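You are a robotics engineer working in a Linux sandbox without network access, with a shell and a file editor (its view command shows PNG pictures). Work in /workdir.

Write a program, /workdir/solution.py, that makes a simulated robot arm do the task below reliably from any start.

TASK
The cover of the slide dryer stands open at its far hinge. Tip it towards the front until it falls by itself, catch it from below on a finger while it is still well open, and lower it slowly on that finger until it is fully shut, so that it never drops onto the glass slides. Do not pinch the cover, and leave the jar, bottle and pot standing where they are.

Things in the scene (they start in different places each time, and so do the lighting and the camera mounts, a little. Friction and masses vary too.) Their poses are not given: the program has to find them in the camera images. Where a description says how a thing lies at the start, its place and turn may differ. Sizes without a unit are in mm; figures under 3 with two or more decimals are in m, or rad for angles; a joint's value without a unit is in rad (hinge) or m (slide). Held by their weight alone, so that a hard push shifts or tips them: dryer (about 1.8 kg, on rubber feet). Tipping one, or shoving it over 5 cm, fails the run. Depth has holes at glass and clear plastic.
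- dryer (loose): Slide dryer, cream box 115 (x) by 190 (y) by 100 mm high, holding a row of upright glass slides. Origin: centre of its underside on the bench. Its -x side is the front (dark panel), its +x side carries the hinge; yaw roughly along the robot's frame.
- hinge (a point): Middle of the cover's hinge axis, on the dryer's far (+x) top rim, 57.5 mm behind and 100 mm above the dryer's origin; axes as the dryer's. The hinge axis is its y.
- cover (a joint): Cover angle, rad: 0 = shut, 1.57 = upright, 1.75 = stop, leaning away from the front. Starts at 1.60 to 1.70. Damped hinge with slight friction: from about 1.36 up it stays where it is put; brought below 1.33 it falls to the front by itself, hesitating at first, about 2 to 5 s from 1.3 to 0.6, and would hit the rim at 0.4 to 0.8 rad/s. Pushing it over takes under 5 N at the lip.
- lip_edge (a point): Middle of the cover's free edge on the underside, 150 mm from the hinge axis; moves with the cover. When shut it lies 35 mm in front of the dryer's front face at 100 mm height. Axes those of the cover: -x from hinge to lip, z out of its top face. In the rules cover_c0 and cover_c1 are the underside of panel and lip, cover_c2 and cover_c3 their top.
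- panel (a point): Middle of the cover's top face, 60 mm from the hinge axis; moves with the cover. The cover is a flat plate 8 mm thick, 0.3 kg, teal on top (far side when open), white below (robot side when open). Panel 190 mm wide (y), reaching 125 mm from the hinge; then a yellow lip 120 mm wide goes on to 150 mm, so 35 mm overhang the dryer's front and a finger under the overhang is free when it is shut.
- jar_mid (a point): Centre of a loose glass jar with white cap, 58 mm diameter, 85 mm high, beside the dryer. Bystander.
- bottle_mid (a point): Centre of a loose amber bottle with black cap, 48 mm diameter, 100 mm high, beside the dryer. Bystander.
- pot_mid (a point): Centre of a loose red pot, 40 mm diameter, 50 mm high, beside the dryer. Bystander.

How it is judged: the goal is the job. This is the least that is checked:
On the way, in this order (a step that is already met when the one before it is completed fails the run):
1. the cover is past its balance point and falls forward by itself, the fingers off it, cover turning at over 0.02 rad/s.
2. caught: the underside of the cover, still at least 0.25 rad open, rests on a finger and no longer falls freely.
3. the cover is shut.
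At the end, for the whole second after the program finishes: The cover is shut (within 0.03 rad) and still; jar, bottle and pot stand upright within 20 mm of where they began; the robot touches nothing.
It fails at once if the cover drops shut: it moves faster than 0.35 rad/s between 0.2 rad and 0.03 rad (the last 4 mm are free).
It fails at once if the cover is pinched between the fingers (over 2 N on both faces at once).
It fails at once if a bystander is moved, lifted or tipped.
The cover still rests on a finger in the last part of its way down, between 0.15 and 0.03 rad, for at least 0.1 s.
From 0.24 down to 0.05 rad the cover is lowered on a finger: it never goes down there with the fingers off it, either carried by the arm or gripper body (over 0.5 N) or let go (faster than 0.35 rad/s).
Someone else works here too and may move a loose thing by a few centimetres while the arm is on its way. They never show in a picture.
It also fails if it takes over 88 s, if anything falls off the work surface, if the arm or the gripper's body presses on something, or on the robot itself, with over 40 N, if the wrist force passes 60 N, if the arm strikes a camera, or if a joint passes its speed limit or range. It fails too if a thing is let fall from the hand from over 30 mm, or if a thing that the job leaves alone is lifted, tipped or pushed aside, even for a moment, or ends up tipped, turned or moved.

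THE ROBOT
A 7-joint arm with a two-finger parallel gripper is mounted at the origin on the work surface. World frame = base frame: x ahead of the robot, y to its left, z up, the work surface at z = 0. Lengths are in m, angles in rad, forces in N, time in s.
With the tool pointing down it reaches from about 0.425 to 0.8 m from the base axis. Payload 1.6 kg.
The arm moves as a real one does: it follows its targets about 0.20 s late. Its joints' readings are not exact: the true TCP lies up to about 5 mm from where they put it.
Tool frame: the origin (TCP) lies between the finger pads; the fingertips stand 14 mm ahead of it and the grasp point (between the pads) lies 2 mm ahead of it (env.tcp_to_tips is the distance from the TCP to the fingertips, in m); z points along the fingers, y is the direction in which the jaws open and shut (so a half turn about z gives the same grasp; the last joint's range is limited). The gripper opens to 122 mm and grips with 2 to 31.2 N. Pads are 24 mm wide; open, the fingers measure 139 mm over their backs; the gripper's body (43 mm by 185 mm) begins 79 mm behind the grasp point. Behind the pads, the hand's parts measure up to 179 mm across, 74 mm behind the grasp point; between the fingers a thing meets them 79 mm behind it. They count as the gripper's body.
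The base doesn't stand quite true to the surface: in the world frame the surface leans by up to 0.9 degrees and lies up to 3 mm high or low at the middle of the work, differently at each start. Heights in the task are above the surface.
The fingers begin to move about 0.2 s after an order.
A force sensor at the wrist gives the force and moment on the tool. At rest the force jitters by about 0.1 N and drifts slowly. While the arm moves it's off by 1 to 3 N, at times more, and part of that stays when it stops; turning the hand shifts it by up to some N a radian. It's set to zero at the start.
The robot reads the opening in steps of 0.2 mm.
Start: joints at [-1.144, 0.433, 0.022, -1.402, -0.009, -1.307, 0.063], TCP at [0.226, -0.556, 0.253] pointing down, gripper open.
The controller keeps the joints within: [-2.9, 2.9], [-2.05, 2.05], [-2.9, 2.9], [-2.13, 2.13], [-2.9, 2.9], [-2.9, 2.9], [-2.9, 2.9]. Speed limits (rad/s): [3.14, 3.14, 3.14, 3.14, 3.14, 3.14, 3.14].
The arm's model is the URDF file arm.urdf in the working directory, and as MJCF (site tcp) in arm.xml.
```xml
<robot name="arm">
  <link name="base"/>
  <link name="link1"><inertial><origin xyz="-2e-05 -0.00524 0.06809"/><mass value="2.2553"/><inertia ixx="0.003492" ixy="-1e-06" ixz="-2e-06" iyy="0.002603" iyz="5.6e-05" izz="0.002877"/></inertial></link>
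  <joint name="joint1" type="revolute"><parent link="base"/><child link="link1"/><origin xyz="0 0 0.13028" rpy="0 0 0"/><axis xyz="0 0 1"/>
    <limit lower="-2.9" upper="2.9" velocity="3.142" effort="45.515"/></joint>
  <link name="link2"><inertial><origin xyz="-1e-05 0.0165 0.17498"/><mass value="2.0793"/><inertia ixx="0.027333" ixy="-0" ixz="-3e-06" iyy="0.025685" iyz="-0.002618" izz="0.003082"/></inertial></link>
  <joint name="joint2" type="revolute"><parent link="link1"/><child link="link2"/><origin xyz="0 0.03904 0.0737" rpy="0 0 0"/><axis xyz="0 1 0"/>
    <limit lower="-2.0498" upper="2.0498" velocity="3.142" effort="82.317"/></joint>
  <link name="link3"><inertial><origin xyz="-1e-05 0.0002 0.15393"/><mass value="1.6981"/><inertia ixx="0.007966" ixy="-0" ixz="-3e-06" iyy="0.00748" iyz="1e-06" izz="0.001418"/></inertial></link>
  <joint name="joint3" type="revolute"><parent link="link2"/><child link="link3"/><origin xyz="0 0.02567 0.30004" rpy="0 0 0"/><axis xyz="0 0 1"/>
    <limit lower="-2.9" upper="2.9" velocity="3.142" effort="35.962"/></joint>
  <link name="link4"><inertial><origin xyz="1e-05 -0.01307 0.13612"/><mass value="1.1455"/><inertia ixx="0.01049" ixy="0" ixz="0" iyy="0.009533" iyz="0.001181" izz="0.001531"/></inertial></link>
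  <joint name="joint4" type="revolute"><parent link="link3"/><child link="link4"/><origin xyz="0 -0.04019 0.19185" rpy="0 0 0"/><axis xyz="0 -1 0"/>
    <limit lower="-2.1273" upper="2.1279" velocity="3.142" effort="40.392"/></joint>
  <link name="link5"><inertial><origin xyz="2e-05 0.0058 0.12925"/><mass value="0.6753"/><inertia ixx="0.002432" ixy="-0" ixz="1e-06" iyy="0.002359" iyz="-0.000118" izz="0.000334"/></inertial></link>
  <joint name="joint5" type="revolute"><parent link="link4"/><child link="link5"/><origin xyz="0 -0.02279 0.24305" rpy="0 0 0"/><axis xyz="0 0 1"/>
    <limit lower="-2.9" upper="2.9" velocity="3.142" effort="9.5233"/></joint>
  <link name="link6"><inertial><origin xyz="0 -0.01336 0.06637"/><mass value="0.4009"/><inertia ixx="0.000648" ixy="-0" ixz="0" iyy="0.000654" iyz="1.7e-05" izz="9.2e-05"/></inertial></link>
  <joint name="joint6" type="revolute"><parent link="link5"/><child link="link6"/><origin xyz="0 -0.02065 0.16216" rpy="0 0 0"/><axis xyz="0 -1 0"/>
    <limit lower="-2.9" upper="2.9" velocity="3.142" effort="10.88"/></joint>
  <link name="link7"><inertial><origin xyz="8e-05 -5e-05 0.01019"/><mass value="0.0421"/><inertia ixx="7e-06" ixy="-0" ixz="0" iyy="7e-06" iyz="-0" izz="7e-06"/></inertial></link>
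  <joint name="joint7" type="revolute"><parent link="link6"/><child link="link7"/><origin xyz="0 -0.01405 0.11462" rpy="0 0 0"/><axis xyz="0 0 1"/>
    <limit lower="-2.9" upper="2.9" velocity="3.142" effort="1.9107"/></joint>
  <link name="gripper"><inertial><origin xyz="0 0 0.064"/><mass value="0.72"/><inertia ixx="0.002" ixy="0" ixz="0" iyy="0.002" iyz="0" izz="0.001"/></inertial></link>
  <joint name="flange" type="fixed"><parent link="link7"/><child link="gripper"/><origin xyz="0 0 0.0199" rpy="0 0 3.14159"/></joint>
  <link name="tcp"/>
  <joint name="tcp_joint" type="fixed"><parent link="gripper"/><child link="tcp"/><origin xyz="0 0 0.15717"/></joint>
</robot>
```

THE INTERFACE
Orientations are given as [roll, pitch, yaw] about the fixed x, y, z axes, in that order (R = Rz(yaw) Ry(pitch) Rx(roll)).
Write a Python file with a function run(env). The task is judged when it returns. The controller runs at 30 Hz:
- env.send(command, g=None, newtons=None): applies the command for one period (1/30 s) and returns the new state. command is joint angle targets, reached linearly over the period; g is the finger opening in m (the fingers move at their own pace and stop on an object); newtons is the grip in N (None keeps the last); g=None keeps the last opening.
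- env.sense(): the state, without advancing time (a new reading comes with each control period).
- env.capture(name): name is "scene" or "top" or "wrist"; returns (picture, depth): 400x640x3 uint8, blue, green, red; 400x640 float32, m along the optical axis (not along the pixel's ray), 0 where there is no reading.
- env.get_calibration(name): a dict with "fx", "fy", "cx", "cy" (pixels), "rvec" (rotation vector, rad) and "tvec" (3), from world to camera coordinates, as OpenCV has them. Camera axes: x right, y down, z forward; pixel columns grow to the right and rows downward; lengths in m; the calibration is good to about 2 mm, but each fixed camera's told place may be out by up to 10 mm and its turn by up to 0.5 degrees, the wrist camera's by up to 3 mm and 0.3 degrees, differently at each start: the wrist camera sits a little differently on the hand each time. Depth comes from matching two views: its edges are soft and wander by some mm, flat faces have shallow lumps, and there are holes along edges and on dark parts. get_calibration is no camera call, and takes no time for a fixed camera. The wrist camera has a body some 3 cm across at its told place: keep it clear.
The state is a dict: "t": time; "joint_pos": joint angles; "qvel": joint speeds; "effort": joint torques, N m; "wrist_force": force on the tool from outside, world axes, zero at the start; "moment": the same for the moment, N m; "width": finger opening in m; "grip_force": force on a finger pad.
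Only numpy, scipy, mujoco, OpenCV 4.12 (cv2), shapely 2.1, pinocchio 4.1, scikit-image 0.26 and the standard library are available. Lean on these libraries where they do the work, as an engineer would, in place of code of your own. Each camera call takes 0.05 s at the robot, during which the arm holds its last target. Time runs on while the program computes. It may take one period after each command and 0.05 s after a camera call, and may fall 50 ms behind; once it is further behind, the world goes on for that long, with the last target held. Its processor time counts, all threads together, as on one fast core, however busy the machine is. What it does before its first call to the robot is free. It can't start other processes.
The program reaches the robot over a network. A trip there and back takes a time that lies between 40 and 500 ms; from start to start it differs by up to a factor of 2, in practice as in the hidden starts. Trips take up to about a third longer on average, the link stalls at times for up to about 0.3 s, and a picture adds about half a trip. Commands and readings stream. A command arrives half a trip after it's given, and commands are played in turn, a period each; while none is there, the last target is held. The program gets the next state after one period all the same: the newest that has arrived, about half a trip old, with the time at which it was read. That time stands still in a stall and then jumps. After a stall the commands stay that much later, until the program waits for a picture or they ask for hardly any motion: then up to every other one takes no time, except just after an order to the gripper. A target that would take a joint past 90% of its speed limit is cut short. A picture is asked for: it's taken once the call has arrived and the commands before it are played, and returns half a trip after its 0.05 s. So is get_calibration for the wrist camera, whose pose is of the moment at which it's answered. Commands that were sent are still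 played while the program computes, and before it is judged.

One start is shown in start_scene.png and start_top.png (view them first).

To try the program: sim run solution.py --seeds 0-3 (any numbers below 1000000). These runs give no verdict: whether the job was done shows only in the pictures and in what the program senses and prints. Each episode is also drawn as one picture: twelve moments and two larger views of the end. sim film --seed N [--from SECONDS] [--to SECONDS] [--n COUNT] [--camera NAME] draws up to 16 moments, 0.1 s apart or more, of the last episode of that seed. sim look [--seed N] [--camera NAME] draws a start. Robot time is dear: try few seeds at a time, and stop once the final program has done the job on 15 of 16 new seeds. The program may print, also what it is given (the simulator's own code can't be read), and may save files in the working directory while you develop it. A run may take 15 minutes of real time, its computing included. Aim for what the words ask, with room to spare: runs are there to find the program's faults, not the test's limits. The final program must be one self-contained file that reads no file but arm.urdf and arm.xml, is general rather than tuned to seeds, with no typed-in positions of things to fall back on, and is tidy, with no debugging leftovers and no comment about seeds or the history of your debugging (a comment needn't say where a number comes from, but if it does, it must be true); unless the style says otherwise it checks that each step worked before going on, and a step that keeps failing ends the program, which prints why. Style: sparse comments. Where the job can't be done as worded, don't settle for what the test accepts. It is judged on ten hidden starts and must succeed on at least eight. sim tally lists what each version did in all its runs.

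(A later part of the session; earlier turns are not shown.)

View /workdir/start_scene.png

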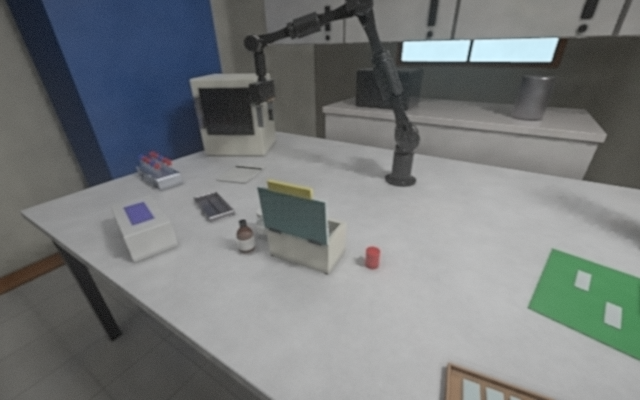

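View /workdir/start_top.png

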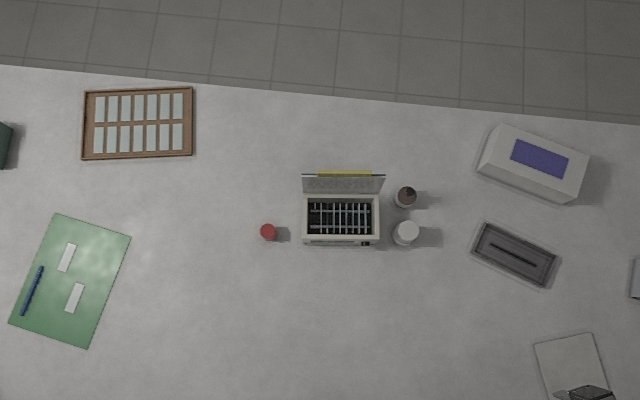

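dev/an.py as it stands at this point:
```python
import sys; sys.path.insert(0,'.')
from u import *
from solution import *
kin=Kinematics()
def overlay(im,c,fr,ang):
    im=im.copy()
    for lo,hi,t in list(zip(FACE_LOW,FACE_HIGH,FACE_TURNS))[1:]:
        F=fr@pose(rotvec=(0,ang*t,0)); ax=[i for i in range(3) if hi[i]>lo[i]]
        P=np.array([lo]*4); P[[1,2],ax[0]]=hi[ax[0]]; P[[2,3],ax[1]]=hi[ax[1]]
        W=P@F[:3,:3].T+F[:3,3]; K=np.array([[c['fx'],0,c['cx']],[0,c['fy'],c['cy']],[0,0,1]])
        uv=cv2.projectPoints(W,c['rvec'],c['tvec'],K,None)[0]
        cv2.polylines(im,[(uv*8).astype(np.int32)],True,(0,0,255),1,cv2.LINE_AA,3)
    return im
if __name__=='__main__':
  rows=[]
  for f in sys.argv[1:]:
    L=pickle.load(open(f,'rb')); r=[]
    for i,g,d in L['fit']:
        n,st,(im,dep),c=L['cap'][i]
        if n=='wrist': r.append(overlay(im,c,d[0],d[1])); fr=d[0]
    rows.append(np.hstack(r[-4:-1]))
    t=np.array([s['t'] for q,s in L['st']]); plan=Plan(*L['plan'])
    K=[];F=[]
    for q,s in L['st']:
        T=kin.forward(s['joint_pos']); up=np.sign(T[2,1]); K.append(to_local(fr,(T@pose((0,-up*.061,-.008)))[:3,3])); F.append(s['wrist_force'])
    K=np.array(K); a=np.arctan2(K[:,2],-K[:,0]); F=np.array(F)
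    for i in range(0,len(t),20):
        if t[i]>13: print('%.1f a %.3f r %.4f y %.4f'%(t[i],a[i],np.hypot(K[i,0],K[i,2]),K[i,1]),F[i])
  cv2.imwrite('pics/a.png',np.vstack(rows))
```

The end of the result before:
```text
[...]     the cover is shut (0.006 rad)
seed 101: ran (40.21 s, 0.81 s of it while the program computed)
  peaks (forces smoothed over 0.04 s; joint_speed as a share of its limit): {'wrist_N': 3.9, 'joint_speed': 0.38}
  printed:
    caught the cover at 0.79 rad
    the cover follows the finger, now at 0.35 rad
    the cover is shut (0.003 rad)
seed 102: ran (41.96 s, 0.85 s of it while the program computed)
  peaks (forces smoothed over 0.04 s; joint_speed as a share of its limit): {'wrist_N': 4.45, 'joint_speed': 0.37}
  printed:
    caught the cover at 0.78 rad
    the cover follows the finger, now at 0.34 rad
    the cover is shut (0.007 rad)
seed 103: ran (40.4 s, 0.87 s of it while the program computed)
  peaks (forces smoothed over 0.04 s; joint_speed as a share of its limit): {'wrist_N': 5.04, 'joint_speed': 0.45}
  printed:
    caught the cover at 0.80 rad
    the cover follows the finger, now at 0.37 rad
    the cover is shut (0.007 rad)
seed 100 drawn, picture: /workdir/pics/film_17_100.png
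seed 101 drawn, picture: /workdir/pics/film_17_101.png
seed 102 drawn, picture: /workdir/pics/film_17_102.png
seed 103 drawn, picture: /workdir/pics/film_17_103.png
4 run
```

```bash
cd /workdir; sim run solution.py --seeds 104-109 | grep -v drawn; sim run solution.py --seeds 110-115 | grep -v drawn; ls pics | grep -E '_1[01][0-9]'
```

```text
seed 104: ran (39.48 s, 0.76 s of it while the program computed)
  peaks (forces smoothed over 0.04 s; joint_speed as a share of its limit): {'wrist_N': 5.33, 'joint_speed': 0.37}
  printed:
    caught the cover at 0.78 rad
    the cover follows the finger, now at 0.35 rad
    the cover is shut (0.004 rad)
seed 105: ran (40.22 s, 0.81 s of it while the program computed)
  peaks (forces smoothed over 0.04 s; joint_speed as a share of its limit): {'wrist_N': 4.44, 'joint_speed': 0.38}
  printed:
    caught the cover at 0.76 rad
    the cover follows the finger, now at 0.32 rad
    the cover is shut (-0.000 rad)
seed 106: ran (37.43 s, 0.62 s of it while the program computed)
  peaks (forces smoothed over 0.04 s; joint_speed as a share of its limit): {'wrist_N': 5.4, 'joint_speed': 0.39}
  printed:
    caught the cover at 0.78 rad
    the cover follows the finger, now at 0.35 rad
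    stopped: the arm does not reach its target
seed 107: ran (37.82 s, 0.64 s of it while the program computed)
  peaks (forces smoothed over 0.04 s; joint_speed as a share of its limit): {'wrist_N': 5.64, 'joint_speed': 0.44}
  printed:
    caught the cover at 0.77 rad
    the cover follows the finger, now at 0.35 rad
    stopped: the arm does not reach its target
seed 108: ran (40.93 s, 0.76 s of it while the program computed)
  peaks (forces smoothed over 0.04 s; joint_speed as a share of its limit): {'wrist_N': 2.94, 'joint_speed': 0.38}
  printed:
    caught the cover at 0.79 rad
    the cover follows the finger, now at 0.34 rad
    the cover is shut (0.006 rad)
seed 109: ran (39.08 s, 0.88 s of it while the program computed)
  peaks (forces smoothed over 0.04 s; joint_speed as a share of its limit): {'wrist_N': 3.03, 'joint_speed': 0.37}
  printed:
    caught the cover at 0.75 rad
    the cover follows the finger, now at 0.32 rad
    the cover is shut (0.005 rad)
6 run
seed 110: ran (38.62 s, 1.0 s of it while the program computed)
  peaks (forces smoothed over 0.04 s; joint_speed as a share of its limit): {'wrist_N': 4.27, 'joint_speed': 0.4}
  printed:
    caught the cover at 0.77 rad
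    the cover follows the finger, now at 0.34 rad
    the cover is shut (0.003 rad)
seed 111: ran (41.98 s, 0.75 s of it while the program computed)
  peaks (forces smoothed over 0.04 s; joint_speed as a share of its limit): {'wrist_N': 5.22, 'joint_speed': 0.4}
  printed:
    caught the cover at 0.78 rad
    the cover follows the finger, now at 0.36 rad
    the cover is shut (0.005 rad)
seed 112: ran (39.28 s, 0.93 s of it while the program computed)
  peaks (forces smoothed over 0.04 s; joint_speed as a share of its limit): {'wrist_N': 3.47, 'joint_speed': 0.38}
  printed:
    caught the cover at 0.77 rad
    the cover follows the finger, now at 0.33 rad
    the cover is shut (0.004 rad)
seed 113: ran (41.54 s, 0.86 s of it while the program computed)
  peaks (forces smoothed over 0.04 s; joint_speed as a share of its limit): {'wrist_N': 6.29, 'joint_speed': 0.39}
  printed:
    caught the cover at 0.75 rad
    the cover follows the finger, now at 0.34 rad
    the cover is shut (0.009 rad)
seed 114: ran (39.99 s, 0.85 s of it while the program computed)
  peaks (forces smoothed over 0.04 s; joint_speed as a share of its limit): {'wrist_N': 4.73, 'joint_speed': 0.39}
  printed:
    caught the cover at 0.76 rad
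    the cover follows the finger, now at 0.36 rad
    the cover is shut (0.007 rad)
seed 115: ran (36.64 s, 0.62 s of it while the program computed)
  peaks (forces smoothed over 0.04 s; joint_speed as a share of its limit): {'wrist_N': 6.29, 'joint_speed': 0.43}
  printed:
    caught the cover at 0.77 rad
    the cover follows the finger, now at 0.35 rad
    stopped: the arm does not reach its target
6 run
film_17_100.png
film_17_101.png
film_17_102.png
film_17_103.png
film_23_104.png
film_23_105.png
film_23_106.png
film_23_107.png
film_23_108.png
film_23_109.png
film_29_110.png
film_29_111.png
film_29_112.png
film_29_113.png
film_29_114.png
film_29_115.png
```

```bash
cd /workdir; mv data/r_* old; cat solution.py dev/wrap.py > dbg.py; sim run dbg.py --seeds 106; cat > dev/an4.py <<'E'
from an import *
for f in sys.argv[1:]:
    L=pickle.load(open(f,'rb'))
    for q,s in L['st'][-220::14]: print('%.1f'%s['t'],s['joint_pos']-q,s['qvel'].round(3),s['wrist_force'].round(1))
    print(q,s['effort'])
E
python dev/an4.py data/r_*
python - <<'E'
import pickle,glob,numpy as np
np.set_printoptions(precision=4,suppress=True)
for f in sorted(glob.glob('/workdir/old/r_*')):
    L=pickle.load(open(f,'rb')); o=[np.abs(s['joint_pos']-q) for (q,s),(q2,_) in zip(L['st'][12:],L['st']) if (q==q2).all() and np.abs(s['qvel']).max()<.02]
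    print(np.max(o,0))
E
```

View /workdir/pics/film_23_106.png

```text
seed 106: ran (40.89 s, 0.92 s of it while the program computed)
  peaks (forces smoothed over 0.04 s; joint_speed as a share of its limit): {'wrist_N': 2.65, 'joint_speed': 0.39}
  printed:
    0.3 scene p [ 0.6868 -0.1421  0.1042] rv [ 0.01  -0.011 -0.043] ang 1.641 sup 1.00
    plan (-1, array([50., 60.]))
    7.1 scene p [ 0.6867 -0.1428  0.1042] rv [ 0.012 -0.009 -0.047] ang 1.637 sup 1.00
    7.8 wrist p [ 0.6853 -0.1423  0.0995] rv [ 0.001 -0.006 -0.05 ] ang 1.646 sup 1.00
    plan (-1, array([50., 60.]))
    11.0 scene p [ 0.6871 -0.1415  0.1045] rv [ 0.008 -0.009 -0.041] ang 1.637 sup 1.00
    13.5 scene p [ 0.6873 -0.1418  0.1043] rv [ 0.008 -0.007 -0.046] ang 1.631 sup 0.97
    18.9 angle 1.054
    19.7 angle 0.806
    20.6 angle 0.773
    21.4 angle 0.772
    caught the cover at 0.77 rad
    26.4 wrist p [ 0.6861 -0.1418  0.1025] rv [ 0.    -0.014 -0.05 ] ang 0.354 sup 0.94
    the cover follows the finger, now at 0.35 rad
    34.7 wrist p [ 0.6849 -0.1405  0.1019] rv [ 0.002 -0.012 -0.043] ang 0.007 sup 0.94
    39.3 wrist p [ 0.6851 -0.1421  0.1014] rv [ 0.001 -0.011 -0.042] ang 0.007 sup 1.00
    the cover is shut (0.007 rad)
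    data/r_1799214068241043.pkl
seed 106 drawn, picture: /workdir/pics/film_30_106.png
1 run
30.6 [ 0.0081  0.001  -0.0003  0.0299 -0.0305  0.0175  0.0667] [-0.015 -0.001  0.001 -0.055  0.056 -0.037 -0.116] [ 0.3 -2.3 -0.9]
31.1 [ 0.008  -0.0003 -0.0004  0.0288 -0.0316  0.016   0.0657] [-0.016 -0.002  0.    -0.054  0.059 -0.033 -0.124] [-0.5 -2.3 -1.1]
31.6 [ 0.0078 -0.002  -0.      0.0277 -0.0325  0.0141  0.0661] [-0.014  0.001  0.002 -0.049  0.059 -0.028 -0.123] [-0.8 -2.7 -0.9]
32.0 [ 0.0076 -0.0047 -0.0001  0.0265 -0.0332  0.0123  0.0671] [-0.011  0.004  0.003 -0.052  0.062 -0.024 -0.123] [-1.5 -2.6 -0.8]
32.5 [ 0.0075 -0.0087 -0.0001  0.0252 -0.034   0.0105  0.0682] [-0.015 -0.004 -0.001 -0.046  0.064 -0.022 -0.126] [-1.7 -2.2 -1.1]
33.0 [ 0.0073 -0.0063  0.      0.0244 -0.0337  0.008   0.0675] [-0.013  0.012 -0.    -0.048  0.062 -0.02  -0.128] [-1.5 -2.4 -0.9]
33.4 [ 0.0034 -0.0029  0.0019  0.0103 -0.0109  0.0031  0.0242] [-0.01   0.013  0.01  -0.041  0.054 -0.01  -0.11 ] [ 0.8 -1.5 -0.2]
33.9 [ 0.0072 -0.0001  0.0036  0.0003 -0.      0.     -0.0032] [-0.006  0.004  0.01  -0.008  0.003  0.011 -0.031] [ 0.5 -1.7 -0.2]
35.1 [ 0.0011 -0.0002 -0.     -0.0003  0.0014 -0.001   0.0002] [ 0.002  0.005  0.001 -0.     0.003 -0.004 -0.001] [ 0.6 -1.4  0.1]
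35.6 [ 0.0088 -0.0008  0.     -0.0027  0.008  -0.0069  0.0019] [-0.014 -0.002 -0.002 -0.003 -0.017 -0.001  0.001] [ 0.9 -1.2  0. ]
36.0 [ 0.0098 -0.0011  0.     -0.0055  0.0074 -0.0061  0.0021] [-0.023  0.003  0.001  0.001 -0.018  0.015 -0.001] [ 0.6 -1.4 -0. ]
36.5 [ 0.0098 -0.0013 -0.     -0.0033  0.0072 -0.0059  0.0017] [-0.02   0.001  0.001  0.01  -0.015  0.011 -0.002] [ 0.9 -1.5 -0. ]
37.0 [ 0.0043 -0.0006 -0.     -0.0013  0.0032 -0.0026  0.0007] [-0.02   0.003  0.002  0.004 -0.013  0.012 -0.005] [ 0.7 -1.6  0.2]
37.4 [ 0.0169  0.0073  0.     -0.0077  0.0162 -0.0163 -0.0085] [-0.007 -0.    -0.002 -0.    -0.005  0.007  0.003] [ 0.7 -1.3 -0. ]
37.9 [ 0.0328  0.0206  0.     -0.0173  0.0304 -0.0336 -0.0167] [-0.078 -0.034 -0.     0.03  -0.069  0.079  0.038] [ 0.6 -1.5 -0.3]
38.4 [ 0.0089  0.0039 -0.0001 -0.0052  0.0084 -0.0096 -0.0046] [-0.054 -0.024 -0.003  0.033 -0.051  0.057  0.03 ] [ 0.6 -1.  -0.6]
[-0.8439  0.588   0.     -1.8453 -2.1342  1.277  -0.9005] [ -1.7886 -26.5501  -1.4127   7.3842   0.5333   1.4636   0.0799]
[0.0051 0.0028 0.0008 0.001  0.0011 0.0029 0.0019]
[0.0066 0.0013 0.0017 0.0009 0.0012 0.0015 0.0016]
[0.0038 0.0026 0.0017 0.0017 0.002  0.0013 0.0019]
[0.0021 0.0026 0.0007 0.0021 0.0012 0.0023 0.0022]
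[0.002  0.0027 0.0007 0.0014 0.0012 0.0027 0.0018]
[0.0068 0.0025 0.0012 0.0018 0.0012 0.0025 0.0014]
[0.0047 0.0026 0.0031 0.0019 0.0017 0.0027 0.0017]
[0.0027 0.0032 0.0007 0.0024 0.0027 0.0022 0.0017]
[0.0044 0.0029 0.0021 0.0029 0.003  0.0028 0.0016]
[0.0012 0.0026 0.0013 0.0016 0.0021 0.0018 0.0029]
```

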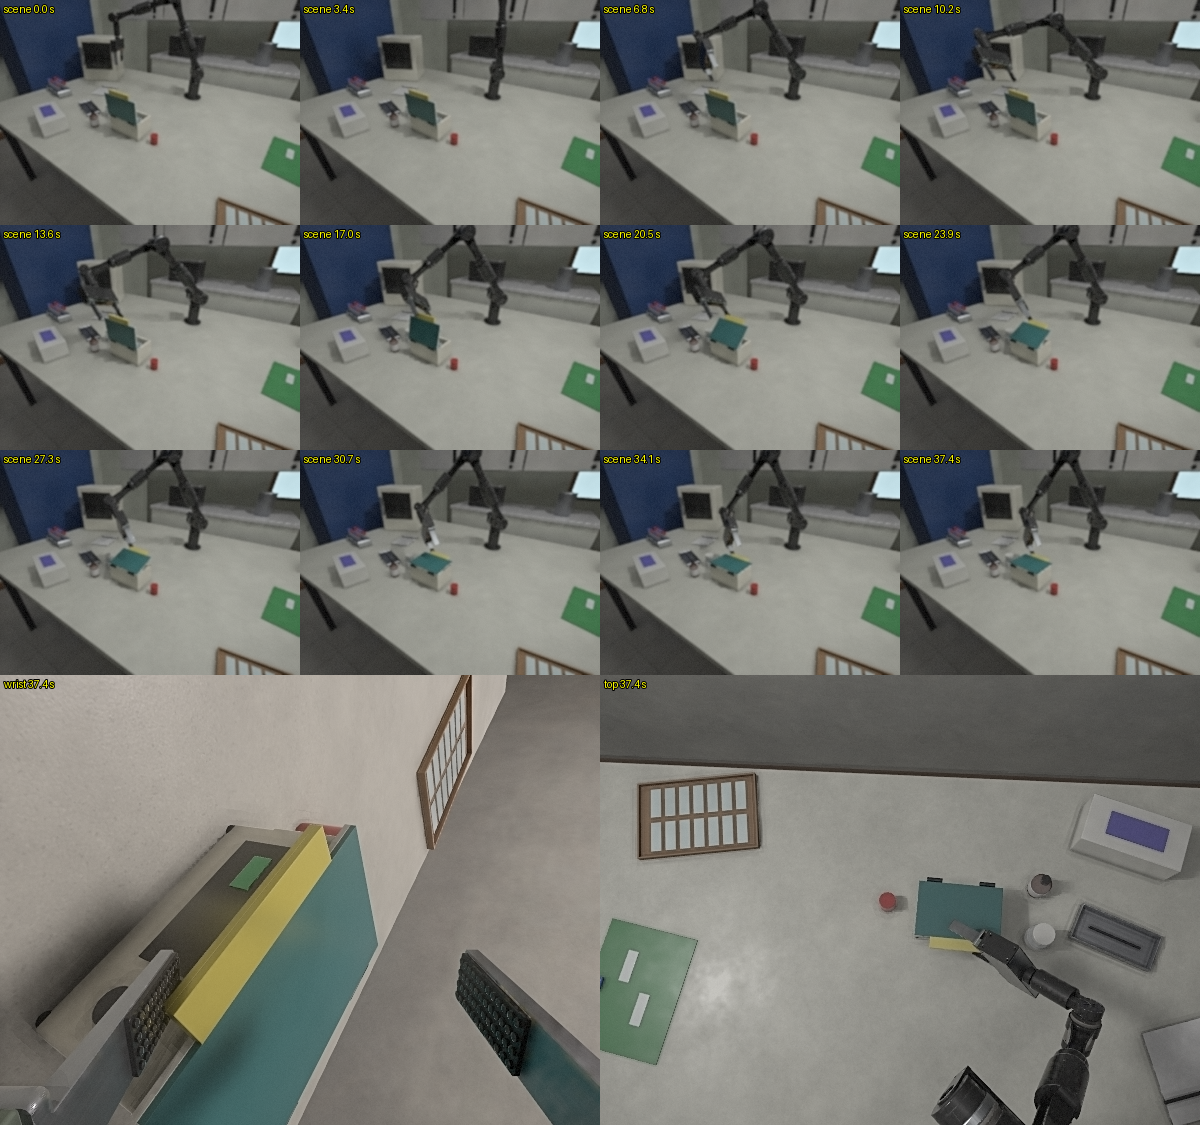

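```bash
cd /workdir; sim run dbg.py --seeds 107 | tail -8;  sim run dbg.py --seeds 115 | tail -8; cat > dev/an4.py <<'E'
from an import *
for f in sys.argv[1:]:
    L=pickle.load(open(f,'rb')); S=L['st']; print(f,L['plan'])
    z=np.array([kin.forward(q)[2,3] for q,s in S]); i=int(np.argmax(z<z.min()+1e-4))
    for q,s in S[i-24:i+110:4]: print('%.2f'%s['t'],s['joint_pos'][:4]-S[i+8][0][:4],s['qvel'][:7].round(3),s['effort'][:4].round(1),s['wrist_force'].round(1))
    print(S[i][0])
E
python dev/an4.py data/r_*
```

```text
    26.0 wrist p [0.6418 0.0558 0.1019] rv [-0.011 -0.     0.232] ang 0.354 sup 0.94
    the cover follows the finger, now at 0.35 rad
    34.3 wrist p [0.6399 0.0549 0.1007] rv [-0.015  0.003  0.23 ] ang 0.005 sup 0.94
    38.9 wrist p [0.6411 0.0563 0.1012] rv [-0.012  0.003  0.236] ang 0.006 sup 1.00
    the cover is shut (0.006 rad)
    data/r_1799214115943828.pkl
seed 107 drawn, picture: /workdir/pics/film_31_107.png
1 run
    25.0 wrist p [0.6347 0.0412 0.0986] rv [-0.008  0.002  0.254] ang 0.349 sup 0.93
    the cover follows the finger, now at 0.35 rad
    33.0 wrist p [0.6341 0.0408 0.0971] rv [-0.01   0.006  0.257] ang 0.008 sup 0.92
    37.5 wrist p [0.6353 0.0407 0.098 ] rv [-0.008  0.004  0.265] ang 0.008 sup 1.00
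    the cover is shut (0.008 rad)
    data/r_1799214146694749.pkl
seed 115 drawn, picture: /workdir/pics/film_32_115.png
1 run
data/r_1799214068241043.pkl (-1, np.float64(0.8726646259971648), np.float64(1.0471975511965976))
34.83 [ 0.0185 -0.0023  0.     -0.0047] [ 0.002  0.     0.    -0.     0.     0.    -0.   ] [ -1.9 -12.4  -1.3   3.1] [ 0.7 -1.3 -0.1]
34.96 [ 0.0185 -0.0023 -0.     -0.0047] [ 0.002 -0.005  0.003 -0.     0.002  0.002 -0.001] [ -1.9 -12.3  -1.3   3. ] [ 0.6 -1.5 -0. ]
35.10 [ 0.0185 -0.0022 -0.     -0.0047] [ 0.002  0.005  0.001 -0.     0.003 -0.004 -0.001] [ -1.9 -12.8  -1.4   3. ] [ 0.6 -1.4  0.1]
35.23 [ 0.0185 -0.0018 -0.     -0.0046] [ 0.003  0.001 -0.001 -0.002 -0.001 -0.001 -0.001] [ -2.  -12.9  -1.4   3. ] [ 0.8 -1.6 -0.1]
35.36 [ 0.0184 -0.0017  0.     -0.0047] [-0.004 -0.002  0.    -0.    -0.005  0.001 -0.001] [ -2.  -12.9  -1.3   3. ] [ 0.5 -1.6 -0. ]
35.50 [ 0.0171 -0.0017  0.     -0.0047] [-0.012 -0.002  0.     0.002  0.     0.002  0.003] [ -1.9 -12.9  -1.4   3.3] [ 0.8 -1.5  0.3]
35.63 [ 0.0151 -0.0017 -0.     -0.0047] [-0.017 -0.     0.001  0.001 -0.012  0.012 -0.008] [ -1.9 -12.7  -1.4   3.8] [ 0.6 -1.  -0.1]
35.77 [ 0.0125 -0.0017  0.     -0.0047] [-0.022  0.002 -0.002 -0.003 -0.016  0.016  0.002] [ -2.  -12.3  -1.4   4.5] [ 1. -1. -0.]
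35.90 [ 0.0097 -0.0011  0.     -0.0047] [-0.023  0.002  0.     0.003 -0.015  0.014 -0.01 ] [ -1.9 -13.   -1.4   5.5] [ 0.9 -1.2 -0.2]
36.03 [ 0.0068 -0.0007  0.     -0.0047] [-0.023  0.003  0.001  0.001 -0.018  0.015 -0.001] [ -2.  -13.   -1.4   6.7] [ 0.6 -1.4 -0. ]
36.17 [ 0.0039 -0.0003  0.     -0.0042] [-0.021  0.005 -0.004  0.017 -0.011  0.01   0.007] [ -2.  -13.   -1.4   7.3] [ 0.7 -1.8 -0.2]
36.30 [ 0.0009 -0.0001  0.     -0.0018] [-0.021  0.003  0.002  0.016 -0.015  0.013 -0.003] [ -1.9 -13.   -1.4   7.1] [ 0.6 -1.5 -0. ]
36.43 [-0.0021  0.0003  0.     -0.0002] [-0.022  0.002  0.003  0.012 -0.018  0.014 -0.006] [ -1.9 -13.   -1.4   7.2] [ 0.3 -1.7 -0.2]
36.57 [-0.005   0.0006  0.      0.001 ] [-0.023  0.003 -0.001  0.009 -0.014  0.012 -0.003] [ -1.9 -13.   -1.4   7.2] [ 0.6 -1.9 -0.2]
36.70 [-0.008  0.001  0.     0.002] [-0.021  0.006  0.001  0.008 -0.02   0.012 -0.004] [ -1.9 -13.   -1.4   7.2] [ 0.8 -1.7  0.2]
36.83 [-0.011   0.0014  0.      0.003 ] [-0.022  0.003 -0.002  0.006 -0.013  0.012 -0.004] [ -1.9 -13.   -1.4   7.2] [ 0.9 -1.8  0.3]
36.97 [-0.0138  0.0018 -0.      0.0038] [-0.02   0.003  0.002  0.004 -0.013  0.012 -0.005] [ -1.9 -13.   -1.4   7.2] [ 0.7 -1.6  0.2]
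37.10 [-0.0162  0.0021 -0.      0.0045] [-0.012  0.002  0.002  0.005 -0.01   0.007 -0.003] [ -1.9 -13.   -1.4   7.2] [ 0.8 -1.2  0.1]
37.23 [-0.0174  0.0023 -0.      0.0049] [-0.005  0.001  0.     0.005 -0.006  0.004 -0.001] [ -1.9 -13.   -1.4   7.2] [ 0.6 -1.3 -0.1]
37.37 [-0.0179  0.0024  0.      0.005 ] [-0.003 -0.     0.001  0.005 -0.001  0.002  0.002] [ -1.9 -13.   -1.4   7.2] [ 0.7 -1.5  0.1]
37.50 [-0.0186  0.0024  0.0001  0.0054] [-0.011  0.003  0.002  0.004 -0.016  0.013 -0.003] [ -2.1 -14.   -1.4   7.2] [ 0.6 -1.4 -0. ]
37.63 [-0.0217  0.0023  0.0001  0.0068] [-0.033  0.001  0.001  0.018 -0.035  0.034  0.024] [ -2.2 -17.3  -1.4   7.2] [ 1.  -1.8 -0.5]
37.77 [-0.0283  0.0024  0.0001  0.0098] [-0.066 -0.001 -0.002  0.028 -0.059  0.06   0.035] [ -2.1 -23.6  -1.4   7.2] [ 1.1 -1.4  0.2]
37.90 [-0.0376  0.0014  0.      0.0139] [-0.078 -0.034 -0.     0.03  -0.069  0.079  0.038] [ -1.9 -27.9  -1.4   7.4] [ 0.6 -1.5 -0.3]
38.03 [-0.0477 -0.005   0.      0.0191] [-0.078 -0.056 -0.002  0.037 -0.072  0.077  0.036] [ -2.  -26.9  -1.4   7.3] [ 0.9 -1.5  0.3]
38.17 [-0.0579 -0.0117 -0.      0.0244] [-0.075 -0.044 -0.001  0.038 -0.067  0.08   0.038] [ -1.9 -26.7  -1.4   7.3] [ 0.5 -1.7  0.2]
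38.30 [-0.0674 -0.0171 -0.      0.0295] [-0.067 -0.034  0.001  0.037 -0.055  0.065  0.033] [ -1.8 -26.6  -1.4   7.4] [ 0.7 -1.5 -0.5]
38.43 [-0.0746 -0.0206 -0.0001  0.0335] [-0.042 -0.019  0.     0.022 -0.033  0.043  0.02 ] [ -1.8 -26.5  -1.4   7.4] [ 0.8 -1.2 -0.1]
38.57 [-0.0783 -0.0222 -0.0001  0.0356] [-0.018 -0.005  0.002  0.008 -0.018  0.018  0.011] [ -1.8 -26.6  -1.4   7.4] [ 0.6 -1.3 -0.2]
[-0.758   0.61    0.     -1.8835 -2.0587  1.2003 -0.927 ]
data/r_1799214115943828.pkl (-1, np.float64(0.8726646259971648), np.float64(1.0471975511965976))
31.99 [ 0.0187 -0.023  -0.0002  0.0494] [-0.015  0.003  0.    -0.049  0.061 -0.018 -0.123] [  0.6 -13.    3.9   3.3] [-3.  -4.1 -0.6]
32.12 [ 0.0165 -0.023  -0.0002  0.043 ] [-0.018 -0.    -0.    -0.049  0.063 -0.018 -0.121] [  0.6 -11.3   3.9   3.4] [-3.2 -4.1 -0.8]
32.26 [ 0.0142 -0.0222 -0.0002  0.0369] [-0.021  0.012  0.    -0.047  0.059 -0.017 -0.126] [  0.6 -11.5   3.9   3.4] [-3.4 -4.  -0.7]
32.39 [ 0.012  -0.0208 -0.0003  0.0308] [-0.013  0.008 -0.002 -0.045  0.062 -0.017 -0.127] [  0.6 -11.4   3.9   3.4] [-3.7 -3.6 -0.7]
32.52 [ 0.0098 -0.0192 -0.0003  0.0247] [-0.016  0.012  0.002 -0.044  0.059 -0.019 -0.125] [  0.6 -11.4   3.9   3.4] [-3.7 -4.  -0.7]
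32.66 [ 0.0077 -0.0174 -0.0003  0.0188] [-0.018  0.015 -0.    -0.044  0.059 -0.013 -0.124] [  0.6 -11.4   3.9   3.4] [-3.7 -3.6 -0.9]
32.79 [ 0.0055 -0.0156 -0.0003  0.0129] [-0.017  0.016  0.003 -0.039  0.064 -0.012 -0.127] [  0.6 -11.5   3.9   3.4] [-3.9 -3.9 -1. ]
32.92 [ 0.0035 -0.0136 -0.0003  0.0073] [-0.016  0.015 -0.003 -0.042  0.059 -0.011 -0.119] [  0.5 -11.5   3.9   3.4] [-3.6 -3.8 -1.2]
33.06 [ 0.0017 -0.0119 -0.0003  0.0025] [-0.013  0.009 -0.002 -0.027  0.041 -0.007 -0.084] [  0.5 -11.6   3.9   3.4] [-3.7 -3.9 -1.1]
33.19 [ 0.0009 -0.0109 -0.0001  0.    ] [-0.002  0.004  0.003 -0.016  0.018  0.001 -0.061] [  0.3 -11.3   3.9   3.3] [-3.4 -3.3 -1. ]
33.33 [ 0.0012 -0.0077  0.0015 -0.0001] [ 0.001  0.03   0.009  0.001  0.014  0.008 -0.044] [ -0.  -11.4   2.9   3.2] [-2.5 -2.5 -0.6]
33.46 [ 0.0016 -0.0041  0.0031  0.    ] [ 0.003  0.026  0.007 -0.     0.004  0.01  -0.072] [ -0.4 -11.4   1.9   3.1] [-1.6 -0.8 -0.5]
33.59 [ 0.0019 -0.0017  0.0037 -0.    ] [-0.002  0.014  0.001  0.     0.001  0.004 -0.027] [ -1.1 -11.3   1.1   3.1] [-1.1  0.3 -0.3]
34.46 [-0.0002  0.0001  0.0002 -0.0001] [-0.002  0.001 -0.    -0.     0.003  0.     0.001] [ -1.6 -11.3  -1.2   3.2] [-0.9  0.5 -0.4]
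34.59 [-0.0002  0.0001  0.0001 -0.0001] [ 0.003  0.003 -0.003 -0.002  0.     0.    -0.001] [ -1.6 -11.3  -1.2   3.3] [-0.8  0.7 -0.2]
34.73 [-0.0002  0.0001  0.     -0.0001] [ 0.001  0.001  0.004 -0.001 -0.003 -0.001  0.002] [ -1.6 -11.3  -1.2   3.3] [-1.   0.7 -0.3]
34.86 [-0.0003  0.0001  0.0001 -0.0001] [-0.002 -0.003 -0.001  0.002 -0.003  0.004 -0.004] [ -1.6 -11.2  -1.2   3.4] [-0.8  0.6 -0.1]
34.99 [-0.0011  0.0001  0.0001 -0.0001] [-0.009  0.005  0.001 -0.    -0.004  0.001  0.   ] [ -1.6 -11.1  -1.2   3.6] [-0.8  0.8 -0. ]
35.12 [-0.0029  0.0001  0.0001 -0.0001] [-0.016  0.002  0.     0.002 -0.014  0.002 -0.001] [ -1.6 -10.7  -1.2   4.1] [-0.4  0.6 -0.4]
35.26 [-0.0056  0.0007  0.0001 -0.0001] [-0.025  0.003  0.002  0.001 -0.016  0.016 -0.   ] [ -1.6 -11.4  -1.2   4.9] [-0.9  0.5 -0.2]
35.39 [-0.0087  0.0011  0.0001 -0.0001] [-0.026  0.003 -0.    -0.001 -0.018  0.016 -0.   ] [ -1.6 -11.3  -1.3   6. ] [-0.8  0.9 -0.4]
35.52 [-0.0119  0.0015  0.0001  0.0002] [-0.023  0.002  0.001  0.015 -0.018  0.012 -0.011] [ -1.6 -11.3  -1.3   6.8] [-1.3  0.8 -0.1]
35.66 [-0.0152  0.0018  0.0001  0.0026] [-0.027  0.005 -0.     0.014 -0.019  0.014 -0.005] [ -1.6 -11.3  -1.3   6.7] [-0.7  0.5 -0.2]
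35.79 [-0.0185  0.0021  0.0001  0.0043] [-0.023 -0.    -0.002  0.01  -0.02   0.013 -0.006] [ -1.6 -11.3  -1.3   6.7] [-0.7  0.8 -0.2]
35.92 [-0.0217  0.0025  0.0001  0.0057] [-0.024  0.002  0.     0.01  -0.019  0.014 -0.004] [ -1.6 -11.3  -1.4   6.7] [-1.2  0.7 -0.2]
36.06 [-0.025   0.0029  0.0001  0.0069] [-0.022  0.004 -0.004  0.01  -0.019  0.016 -0.002] [ -1.6 -11.3  -1.4   6.7] [-0.8  1.  -0.2]
36.18 [-0.028   0.0033  0.0001  0.0079] [-0.025  0.002 -0.001  0.01  -0.022  0.012 -0.005] [ -1.6 -11.3  -1.4   6.7] [-0.7  0.6 -0.6]
36.33 [-0.0315  0.0037  0.0001  0.009 ] [-0.025  0.003 -0.001  0.009 -0.019  0.014 -0.003] [ -1.6 -11.3  -1.4   6.7] [-0.8  0.8 -0.1]
36.46 [-0.0347  0.0042  0.0001  0.01  ] [-0.027  0.004  0.001  0.007 -0.02   0.013 -0.001] [ -1.6 -11.3  -1.5   6.7] [-0.7  0.7 -0.3]
36.59 [-0.0375  0.0045  0.      0.0109] [-0.018  0.004 -0.009  0.006 -0.012  0.013 -0.   ] [ -1.6 -11.4  -1.2   6.7] [-0.6  0.4 -0.3]
36.73 [-0.0396  0.0048 -0.0005  0.0115] [-0.014  0.002 -0.001  0.006 -0.009  0.004 -0.   ] [ -1.5 -11.4  -1.1   6.7] [-0.9  0.6 -0.3]
36.86 [-0.0404  0.0049 -0.0005  0.0118] [-0.003 -0.     0.005  0.    -0.003 -0.001 -0.   ] [ -1.5 -11.4  -1.    6.7] [-0.9  0.7 -0.4]
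36.99 [-0.0408  0.0049 -0.0004  0.012 ] [-0.01  -0.    -0.002  0.002 -0.009  0.007  0.001] [ -1.6 -11.8  -0.9   6.7] [-1.   1.  -0.4]
37.12 [-0.0429  0.0049  0.0005  0.0129] [-0.028 -0.     0.017  0.013 -0.028  0.028  0.003] [ -1.6 -14.1  -0.8   6.7] [-1.1  0.8 -0.3]
[-0.5056  0.5296  0.     -2.0227 -2.0733  1.1757 -0.9798]
data/r_1799214146694749.pkl (-1, np.float64(0.8726646259971648), np.float64(1.0471975511965976))
31.02 [ 0.0213 -0.0253 -0.0024  0.0458] [-0.015 -0.001  0.001 -0.043  0.054 -0.017 -0.114] [  0.9 -12.2   3.7   2.8] [-0.4 -5.8 -0.8]
31.15 [ 0.0191 -0.0252 -0.0024  0.0404] [-0.021  0.008 -0.002 -0.04   0.058 -0.016 -0.093] [  0.8 -11.5   3.7   2.8] [-0.6 -5.7 -0.7]
31.29 [ 0.0166 -0.0237 -0.0024  0.0343] [-0.019  0.012 -0.    -0.045  0.059 -0.019 -0.107] [  0.9 -11.7   3.7   2.7] [-0.7 -5.4 -0.7]
31.43 [ 0.0143 -0.0221 -0.0024  0.0286] [-0.016  0.012 -0.001 -0.045  0.056 -0.017 -0.111] [  0.8 -11.7   3.7   2.7] [-0.8 -5.7 -0.8]
31.56 [ 0.0119 -0.0204 -0.0024  0.0229] [-0.018  0.015  0.    -0.044  0.063 -0.015 -0.115] [  0.8 -11.7   3.7   2.7] [-0.7 -5.8 -0.6]
31.69 [ 0.0096 -0.0185 -0.0024  0.0173] [-0.018  0.013  0.    -0.042  0.06  -0.012 -0.11 ] [  0.8 -11.7   3.7   2.6] [-0.6 -5.7 -1.1]
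31.82 [ 0.0073 -0.0166 -0.0024  0.0118] [-0.018  0.016  0.001 -0.041  0.058 -0.016 -0.113] [  0.8 -11.7   3.7   2.6] [-0.8 -5.7 -1.4]
31.96 [ 0.0052 -0.0146 -0.0024  0.0066] [-0.016  0.015  0.001 -0.035  0.046 -0.012 -0.105] [  0.8 -11.8   3.7   2.6] [-0.7 -5.7 -1.2]
32.09 [ 0.0035 -0.0133 -0.0023  0.003 ] [-0.003  0.008  0.005 -0.022  0.027 -0.    -0.077] [  0.9 -11.5   3.7   2.5] [-1.  -5.3 -0.7]
32.23 [ 0.0032 -0.0121 -0.002   0.0012] [-0.001  0.031  0.012 -0.011  0.021  0.011 -0.076] [  0.5 -11.1   3.7   2.5] [-0.8 -4.5 -0.3]
32.36 [ 0.0035 -0.0074  0.0012  0.0001] [ 0.003  0.036  0.02  -0.006  0.005  0.011 -0.088] [ -0.5 -11.6   2.4   2.7] [ 0.6 -3.  -0.3]
32.48 [ 0.0036 -0.0037  0.0033 -0.0003] [-0.002  0.021  0.007 -0.001  0.005  0.012  0.013] [ -1.3 -11.6   1.4   2.8] [ 0.5 -1.3 -0.2]
33.22 [-0.0002  0.0002  0.0007 -0.0005] [-0.003 -0.002 -0.001  0.     0.    -0.002  0.002] [ -1.6 -11.5  -1.1   3.6] [ 0.7 -0.6  0.5]
33.35 [-0.0003  0.0002  0.0003 -0.0005] [-0.002  0.002 -0.002  0.    -0.    -0.003  0.006] [ -1.6 -11.5  -1.2   3.8] [ 0.5 -0.5  0.2]
33.48 [-0.0003  0.0002  0.0002 -0.0005] [-0.001  0.001 -0.    -0.002 -0.001  0.001  0.   ] [ -1.6 -11.5  -1.2   3.9] [ 0.5 -0.6 -0. ]
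33.62 [-0.0007  0.0002  0.0001 -0.0005] [-0.005 -0.002 -0.004  0.    -0.003  0.001  0.001] [ -1.6 -11.4  -1.2   4.3] [ 0.8 -0.5  0.2]
33.75 [-0.0018  0.0002  0.0001 -0.0005] [-0.01   0.001  0.001  0.001 -0.015 -0.001  0.001] [ -1.6 -11.   -1.2   4.9] [ 0.4 -0.3 -0. ]
33.88 [-0.0041  0.0006  0.0002 -0.0005] [-0.02   0.007  0.001  0.    -0.022  0.014 -0.001] [ -1.6 -11.6  -1.2   5.9] [ 0.5 -0.3  0.1]
34.02 [-0.0069  0.0012  0.     -0.0004] [-0.02   0.007 -0.002  0.008 -0.027  0.02  -0.005] [ -1.6 -11.6  -1.1   6.8] [0.2 0.  0.3]
34.15 [-0.01    0.0016  0.      0.002 ] [-0.022  0.002  0.001  0.018 -0.019  0.014 -0.007] [ -1.6 -11.5  -1.2   6.6] [ 0.4 -0.3  0.4]
34.28 [-0.0131  0.0021  0.      0.004 ] [-0.024  0.003 -0.002  0.015 -0.019  0.013 -0.005] [ -1.6 -11.6  -1.2   6.6] [ 0.3 -0.5 -0.2]
34.42 [-0.0163  0.0026  0.      0.0056] [-0.022  0.004  0.     0.015 -0.017  0.016 -0.003] [ -1.6 -11.6  -1.2   6.6] [ 0.6 -0.4 -0.2]
34.54 [-0.0192  0.003   0.      0.0069] [-0.027  0.006  0.001  0.01  -0.019  0.013 -0.003] [ -1.6 -11.6  -1.2   6.6] [ 0.4 -0.6  0. ]
34.68 [-0.0226  0.0036  0.      0.0083] [-0.025  0.006  0.002  0.011 -0.017  0.013 -0.005] [ -1.6 -11.6  -1.2   6.6] [ 0.4 -0.2  0.1]
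34.82 [-0.0257  0.0041  0.      0.0095] [-0.025  0.003 -0.     0.009 -0.019  0.016 -0.006] [ -1.6 -11.6  -1.2   6.7] [ 0.5 -0.4 -0. ]
34.95 [-0.0288  0.0047  0.      0.0108] [-0.023  0.003 -0.001  0.011 -0.018  0.016 -0.002] [ -1.6 -11.6  -1.2   6.6] [ 0.4 -0.3 -0.1]
35.08 [-0.0319  0.0052  0.      0.012 ] [-0.022  0.002 -0.002  0.008 -0.018  0.013 -0.   ] [ -1.6 -11.6  -1.3   6.6] [ 0.6 -0.5  0.1]
35.22 [-0.0349  0.0057  0.      0.0133] [-0.025  0.005  0.002  0.008 -0.017  0.01  -0.001] [ -1.5 -11.6  -1.3   6.6] [ 0.3 -0.6 -0.3]
35.35 [-0.0373  0.0061  0.      0.0142] [-0.01   0.002  0.001  0.002 -0.012  0.009 -0.003] [ -1.5 -11.6  -1.3   6.6] [ 0.5 -0.3 -0. ]
35.48 [-0.0387  0.0064  0.      0.0148] [-0.006 -0.     0.001  0.003 -0.005  0.002 -0.002] [ -1.5 -11.7  -1.3   6.6] [ 0.6 -0.3 -0.1]
35.62 [-0.0391  0.0065  0.      0.015 ] [-0.003  0.003  0.     0.004 -0.001  0.002  0.003] [ -1.6 -11.7  -1.3   6.7] [ 0.5 -0.4 -0.1]
35.75 [-0.04    0.0065  0.0003  0.0155] [-0.016 -0.001  0.008  0.01  -0.016  0.014  0.003] [ -1.6 -12.7  -1.3   6.7] [ 0.5 -0.2 -0.1]
35.88 [-0.0435  0.0065  0.0027  0.0175] [-0.041  0.001  0.033  0.02  -0.033  0.041  0.031] [ -1.7 -16.1  -1.2   6.7] [ 0.9 -0.3 -0.3]
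36.02 [-0.0486  0.0065  0.0031  0.0217] [-0.05   0.002 -0.008  0.036 -0.057  0.07   0.032] [ -1.8 -22.4  -1.3   6.7] [ 0.5 -0.2  0.5]
[-0.5422  0.5476  0.     -1.9989 -2.118   1.2095 -0.9899]
```

```bash
cd /workdir; cat > dev/an5.py <<'E'
from an import *
for f in sys.argv[1:]:
    L=pickle.load(open(f,'rb')); S=L['st']; side=L['plan'][0]
    w=[(L['cap'][i][1]['t'],d) for i,g,d in L['fit'] if L['cap'][i][0]=='wrist']; fr=w[-4][1][0]
    print(f,side,'check shift mm',(1e3*to_local(fr,(w[-3][1][0]@pose(rotvec=(0,.36,0))@[-.15,side*.06,0,1])[:3])-1e3*(pose(rotvec=(0,.36,0))@[-.15,side*.06,0,1])[:3]).round(1),'t',w[-3][0])
    t=np.array([s['t'] for q,s in S]);F=np.array([s['wrist_force'] for q,s in S])@fr[:3,:3]
    F-=F[(t>w[-2][0])&(t<w[-2][0]+1.5)].mean(0)
    for i in range(0,len(S)-6,24):
        if w[-3][0]-6<t[i]<w[-2][0]+.5:
            T=kin.forward(S[i][1]['joint_pos']);K=to_local(fr,(T@pose((0,-np.sign(T[2,1])*.061,-.008)))[:3,3])
            print('  %.1f a %.3f r %.1f y %.1f'%(t[i],np.arctan2(K[2],-K[0]),1e3*np.hypot(K[0],K[2]),1e3*K[1]*side),(F[i:i+6].mean(0)*[1,side,1]).round(1))
E
python dev/an5.py data/r_* old/r_1799213626661736.pkl old/r_1799213650775100.pkl; sim film --seed 113 --from 26 --to 37 --n 12 --camera wrist
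```

```text
data/r_1799214068241043.pkl -1 check shift mm [0.4 0.5 2. ] t 26.4167
  20.9 a 0.776 r 149.9 y 60.0 [-1.2 -0.1 -1.4]
  22.1 a 0.775 r 149.8 y 60.1 [-1.7 -0.1 -0.6]
  22.9 a 0.673 r 149.4 y 60.4 [-0.6  0.7 -1.3]
  23.7 a 0.581 r 150.0 y 60.2 [-0.4  0.7 -1.3]
  24.5 a 0.486 r 149.9 y 60.1 [-0.2  0.7 -1.1]
  25.3 a 0.389 r 149.9 y 60.0 [ 0.1  1.1 -1.4]
  26.9 a 0.360 r 150.0 y 60.1 [ 0.3  0.9 -1.7]
  27.7 a 0.372 r 150.4 y 60.0 [ 0.7  1.1 -2. ]
  28.5 a 0.339 r 150.4 y 59.9 [ 0.3  1.  -1.2]
  29.3 a 0.283 r 150.2 y 59.9 [-0.3  0.8 -1.2]
  30.1 a 0.227 r 150.0 y 59.8 [-0.6  0.9 -0.9]
  30.9 a 0.170 r 149.9 y 59.7 [-1.2  1.1 -1.2]
  31.7 a 0.116 r 149.6 y 59.6 [-1.8  1.  -1. ]
  32.5 a 0.072 r 149.4 y 59.6 [-2.4  0.8 -0.9]
  33.3 a 0.006 r 148.0 y 59.4 [-0.3  0.6 -0.2]
  34.8 a -0.022 r 149.1 y 59.9 [-0. -0. -0.]
data/r_1799214115943828.pkl -1 check shift mm [1.1 1.  1.5] t 26.025
  21.2 a 0.781 r 149.7 y 58.4 [-0.2 -0.2  0.1]
  22.0 a 0.732 r 148.2 y 59.7 [-0.7 -0.3  0.8]
  22.8 a 0.639 r 150.0 y 60.6 [ 0.2  0.2 -0.2]
  23.6 a 0.543 r 150.1 y 60.4 [ 0.1  0.4 -0.2]
  24.4 a 0.448 r 150.1 y 60.3 [ 0.1  0.7 -0.4]
  25.2 a 0.363 r 150.1 y 60.3 [ 0.2  0.5 -0.9]
  26.8 a 0.359 r 150.0 y 60.2 [ 0.2  1.  -1. ]
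  27.6 a 0.368 r 149.6 y 59.6 [-1.8  4.4  0.1]
  28.4 a 0.308 r 149.4 y 59.4 [-2.   4.7 -0.1]
  29.2 a 0.252 r 149.3 y 59.4 [-2.3  4.6 -0.4]
  30.0 a 0.196 r 149.2 y 59.3 [-2.4  4.4 -0.3]
  30.8 a 0.142 r 149.1 y 59.2 [-3.   4.5 -0.4]
  31.6 a 0.098 r 149.0 y 59.1 [-3.1  4.3 -0.4]
  32.4 a 0.058 r 148.8 y 59.1 [-3.7  3.7 -0.5]
  33.2 a 0.007 r 148.4 y 58.8 [-2.8  2.9 -0.6]
  34.7 a -0.026 r 148.5 y 58.8 [-0.1  0.  -0. ]
data/r_1799214146694749.pkl -1 check shift mm [0.3 1.8 1.9] t 25.0083
  19.6 a 0.777 r 149.9 y 59.6 [-0.1  0.3 -1.2]
  20.8 a 0.777 r 149.8 y 59.7 [-0.5 -0.2 -0.2]
  21.6 a 0.680 r 148.5 y 59.9 [ 0.2  0.5 -1.3]
  22.4 a 0.588 r 149.9 y 60.1 [ 0.6  0.5 -1.4]
  23.2 a 0.492 r 150.0 y 60.1 [ 0.8  0.6 -1.4]
  24.0 a 0.396 r 150.0 y 60.3 [ 0.7  0.6 -0.9]
  25.4 a 0.359 r 150.1 y 60.4 [ 0.7  0.6 -1.6]
  26.2 a 0.369 r 150.7 y 60.0 [ 0.1  3.  -1.9]
  27.0 a 0.337 r 150.3 y 59.5 [-1.6  5.9 -0.8]
  27.8 a 0.282 r 150.0 y 59.5 [-1.5  6.2 -1. ]
  28.6 a 0.227 r 149.7 y 59.4 [-1.5  5.8 -0.9]
  29.4 a 0.171 r 149.4 y 59.4 [-2.   5.9 -1.1]
  30.2 a 0.124 r 149.1 y 59.4 [-2.4  5.4 -1.2]
  31.0 a 0.087 r 148.8 y 59.4 [-2.4  4.9 -1.1]
  31.8 a 0.037 r 148.5 y 59.4 [-2.6  4.8 -1.2]
  33.1 a -0.023 r 149.1 y 57.5 [-0.   0.   0.1]
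old/r_1799213626661736.pkl 1 check shift mm [-1.8 -1.   0.2] t 28.9417
  24.2 a 0.778 r 149.7 y 59.3 [-1.  -0.7  0.4]
  25.1 a 0.687 r 148.6 y 60.2 [-0.3 -0.2  0. ]
  25.9 a 0.599 r 150.2 y 60.4 [-0.3 -0.5  0.1]
  26.7 a 0.503 r 150.2 y 60.7 [-0.4  0.6 -0.2]
  27.5 a 0.408 r 149.9 y 60.4 [-0.5  1.2 -0.3]
  29.2 a 0.360 r 150.0 y 60.2 [ 0.1  1.4 -0.8]
  30.0 a 0.357 r 151.4 y 58.9 [ 0.1  1.9 -0.8]
  30.8 a 0.324 r 151.6 y 58.4 [-0.   1.4 -0.6]
  31.6 a 0.254 r 151.6 y 58.6 [-0.   0.9 -0.6]
  32.4 a 0.184 r 151.6 y 58.6 [ 0.2  0.6 -0.8]
  33.2 a 0.122 r 151.5 y 58.7 [ 0.7  0.5 -0.6]
  34.0 a 0.042 r 151.6 y 58.9 [ 0.5  0.1 -1. ]
  34.8 a -0.026 r 151.6 y 58.9 [-0.  -0.1 -0. ]
old/r_1799213650775100.pkl 1 check shift mm [-1.9 -1.4  0.2] t 24.0583
  19.4 a 0.774 r 150.3 y 63.0 [-0.7  0.3 -1.8]
  20.2 a 0.730 r 147.9 y 61.7 [-1.   1.3 -0.7]
  21.0 a 0.643 r 149.9 y 59.7 [-0.1  0.1 -1.5]
  21.8 a 0.546 r 150.0 y 60.1 [ 0.1  0.5 -1. ]
  22.6 a 0.450 r 149.9 y 60.2 [ 0.2  0.6 -1.7]
  23.4 a 0.364 r 150.0 y 60.2 [ 0.3  0.2 -1.6]
  24.8 a 0.358 r 150.4 y 60.1 [ 0.6  0.8 -1.7]
  25.6 a 0.343 r 151.8 y 58.8 [-0.   3.2 -1.7]
  26.4 a 0.276 r 151.7 y 58.9 [-0.1  3.5 -1.5]
  27.2 a 0.205 r 151.7 y 58.8 [ 0.2  3.4 -1. ]
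  28.0 a 0.134 r 151.7 y 58.4 [-0.2  3.4 -1.2]
  28.8 a 0.078 r 151.7 y 58.5 [-0.9  3.3 -1.3]
  29.6 a -0.000 r 151.0 y 54.9 [ 0.3  0.2 -0.2]
  31.0 a -0.033 r 151.6 y 58.6 [0.1 0.  0.1]
picture: /workdir/pics/part_1_113.png
```

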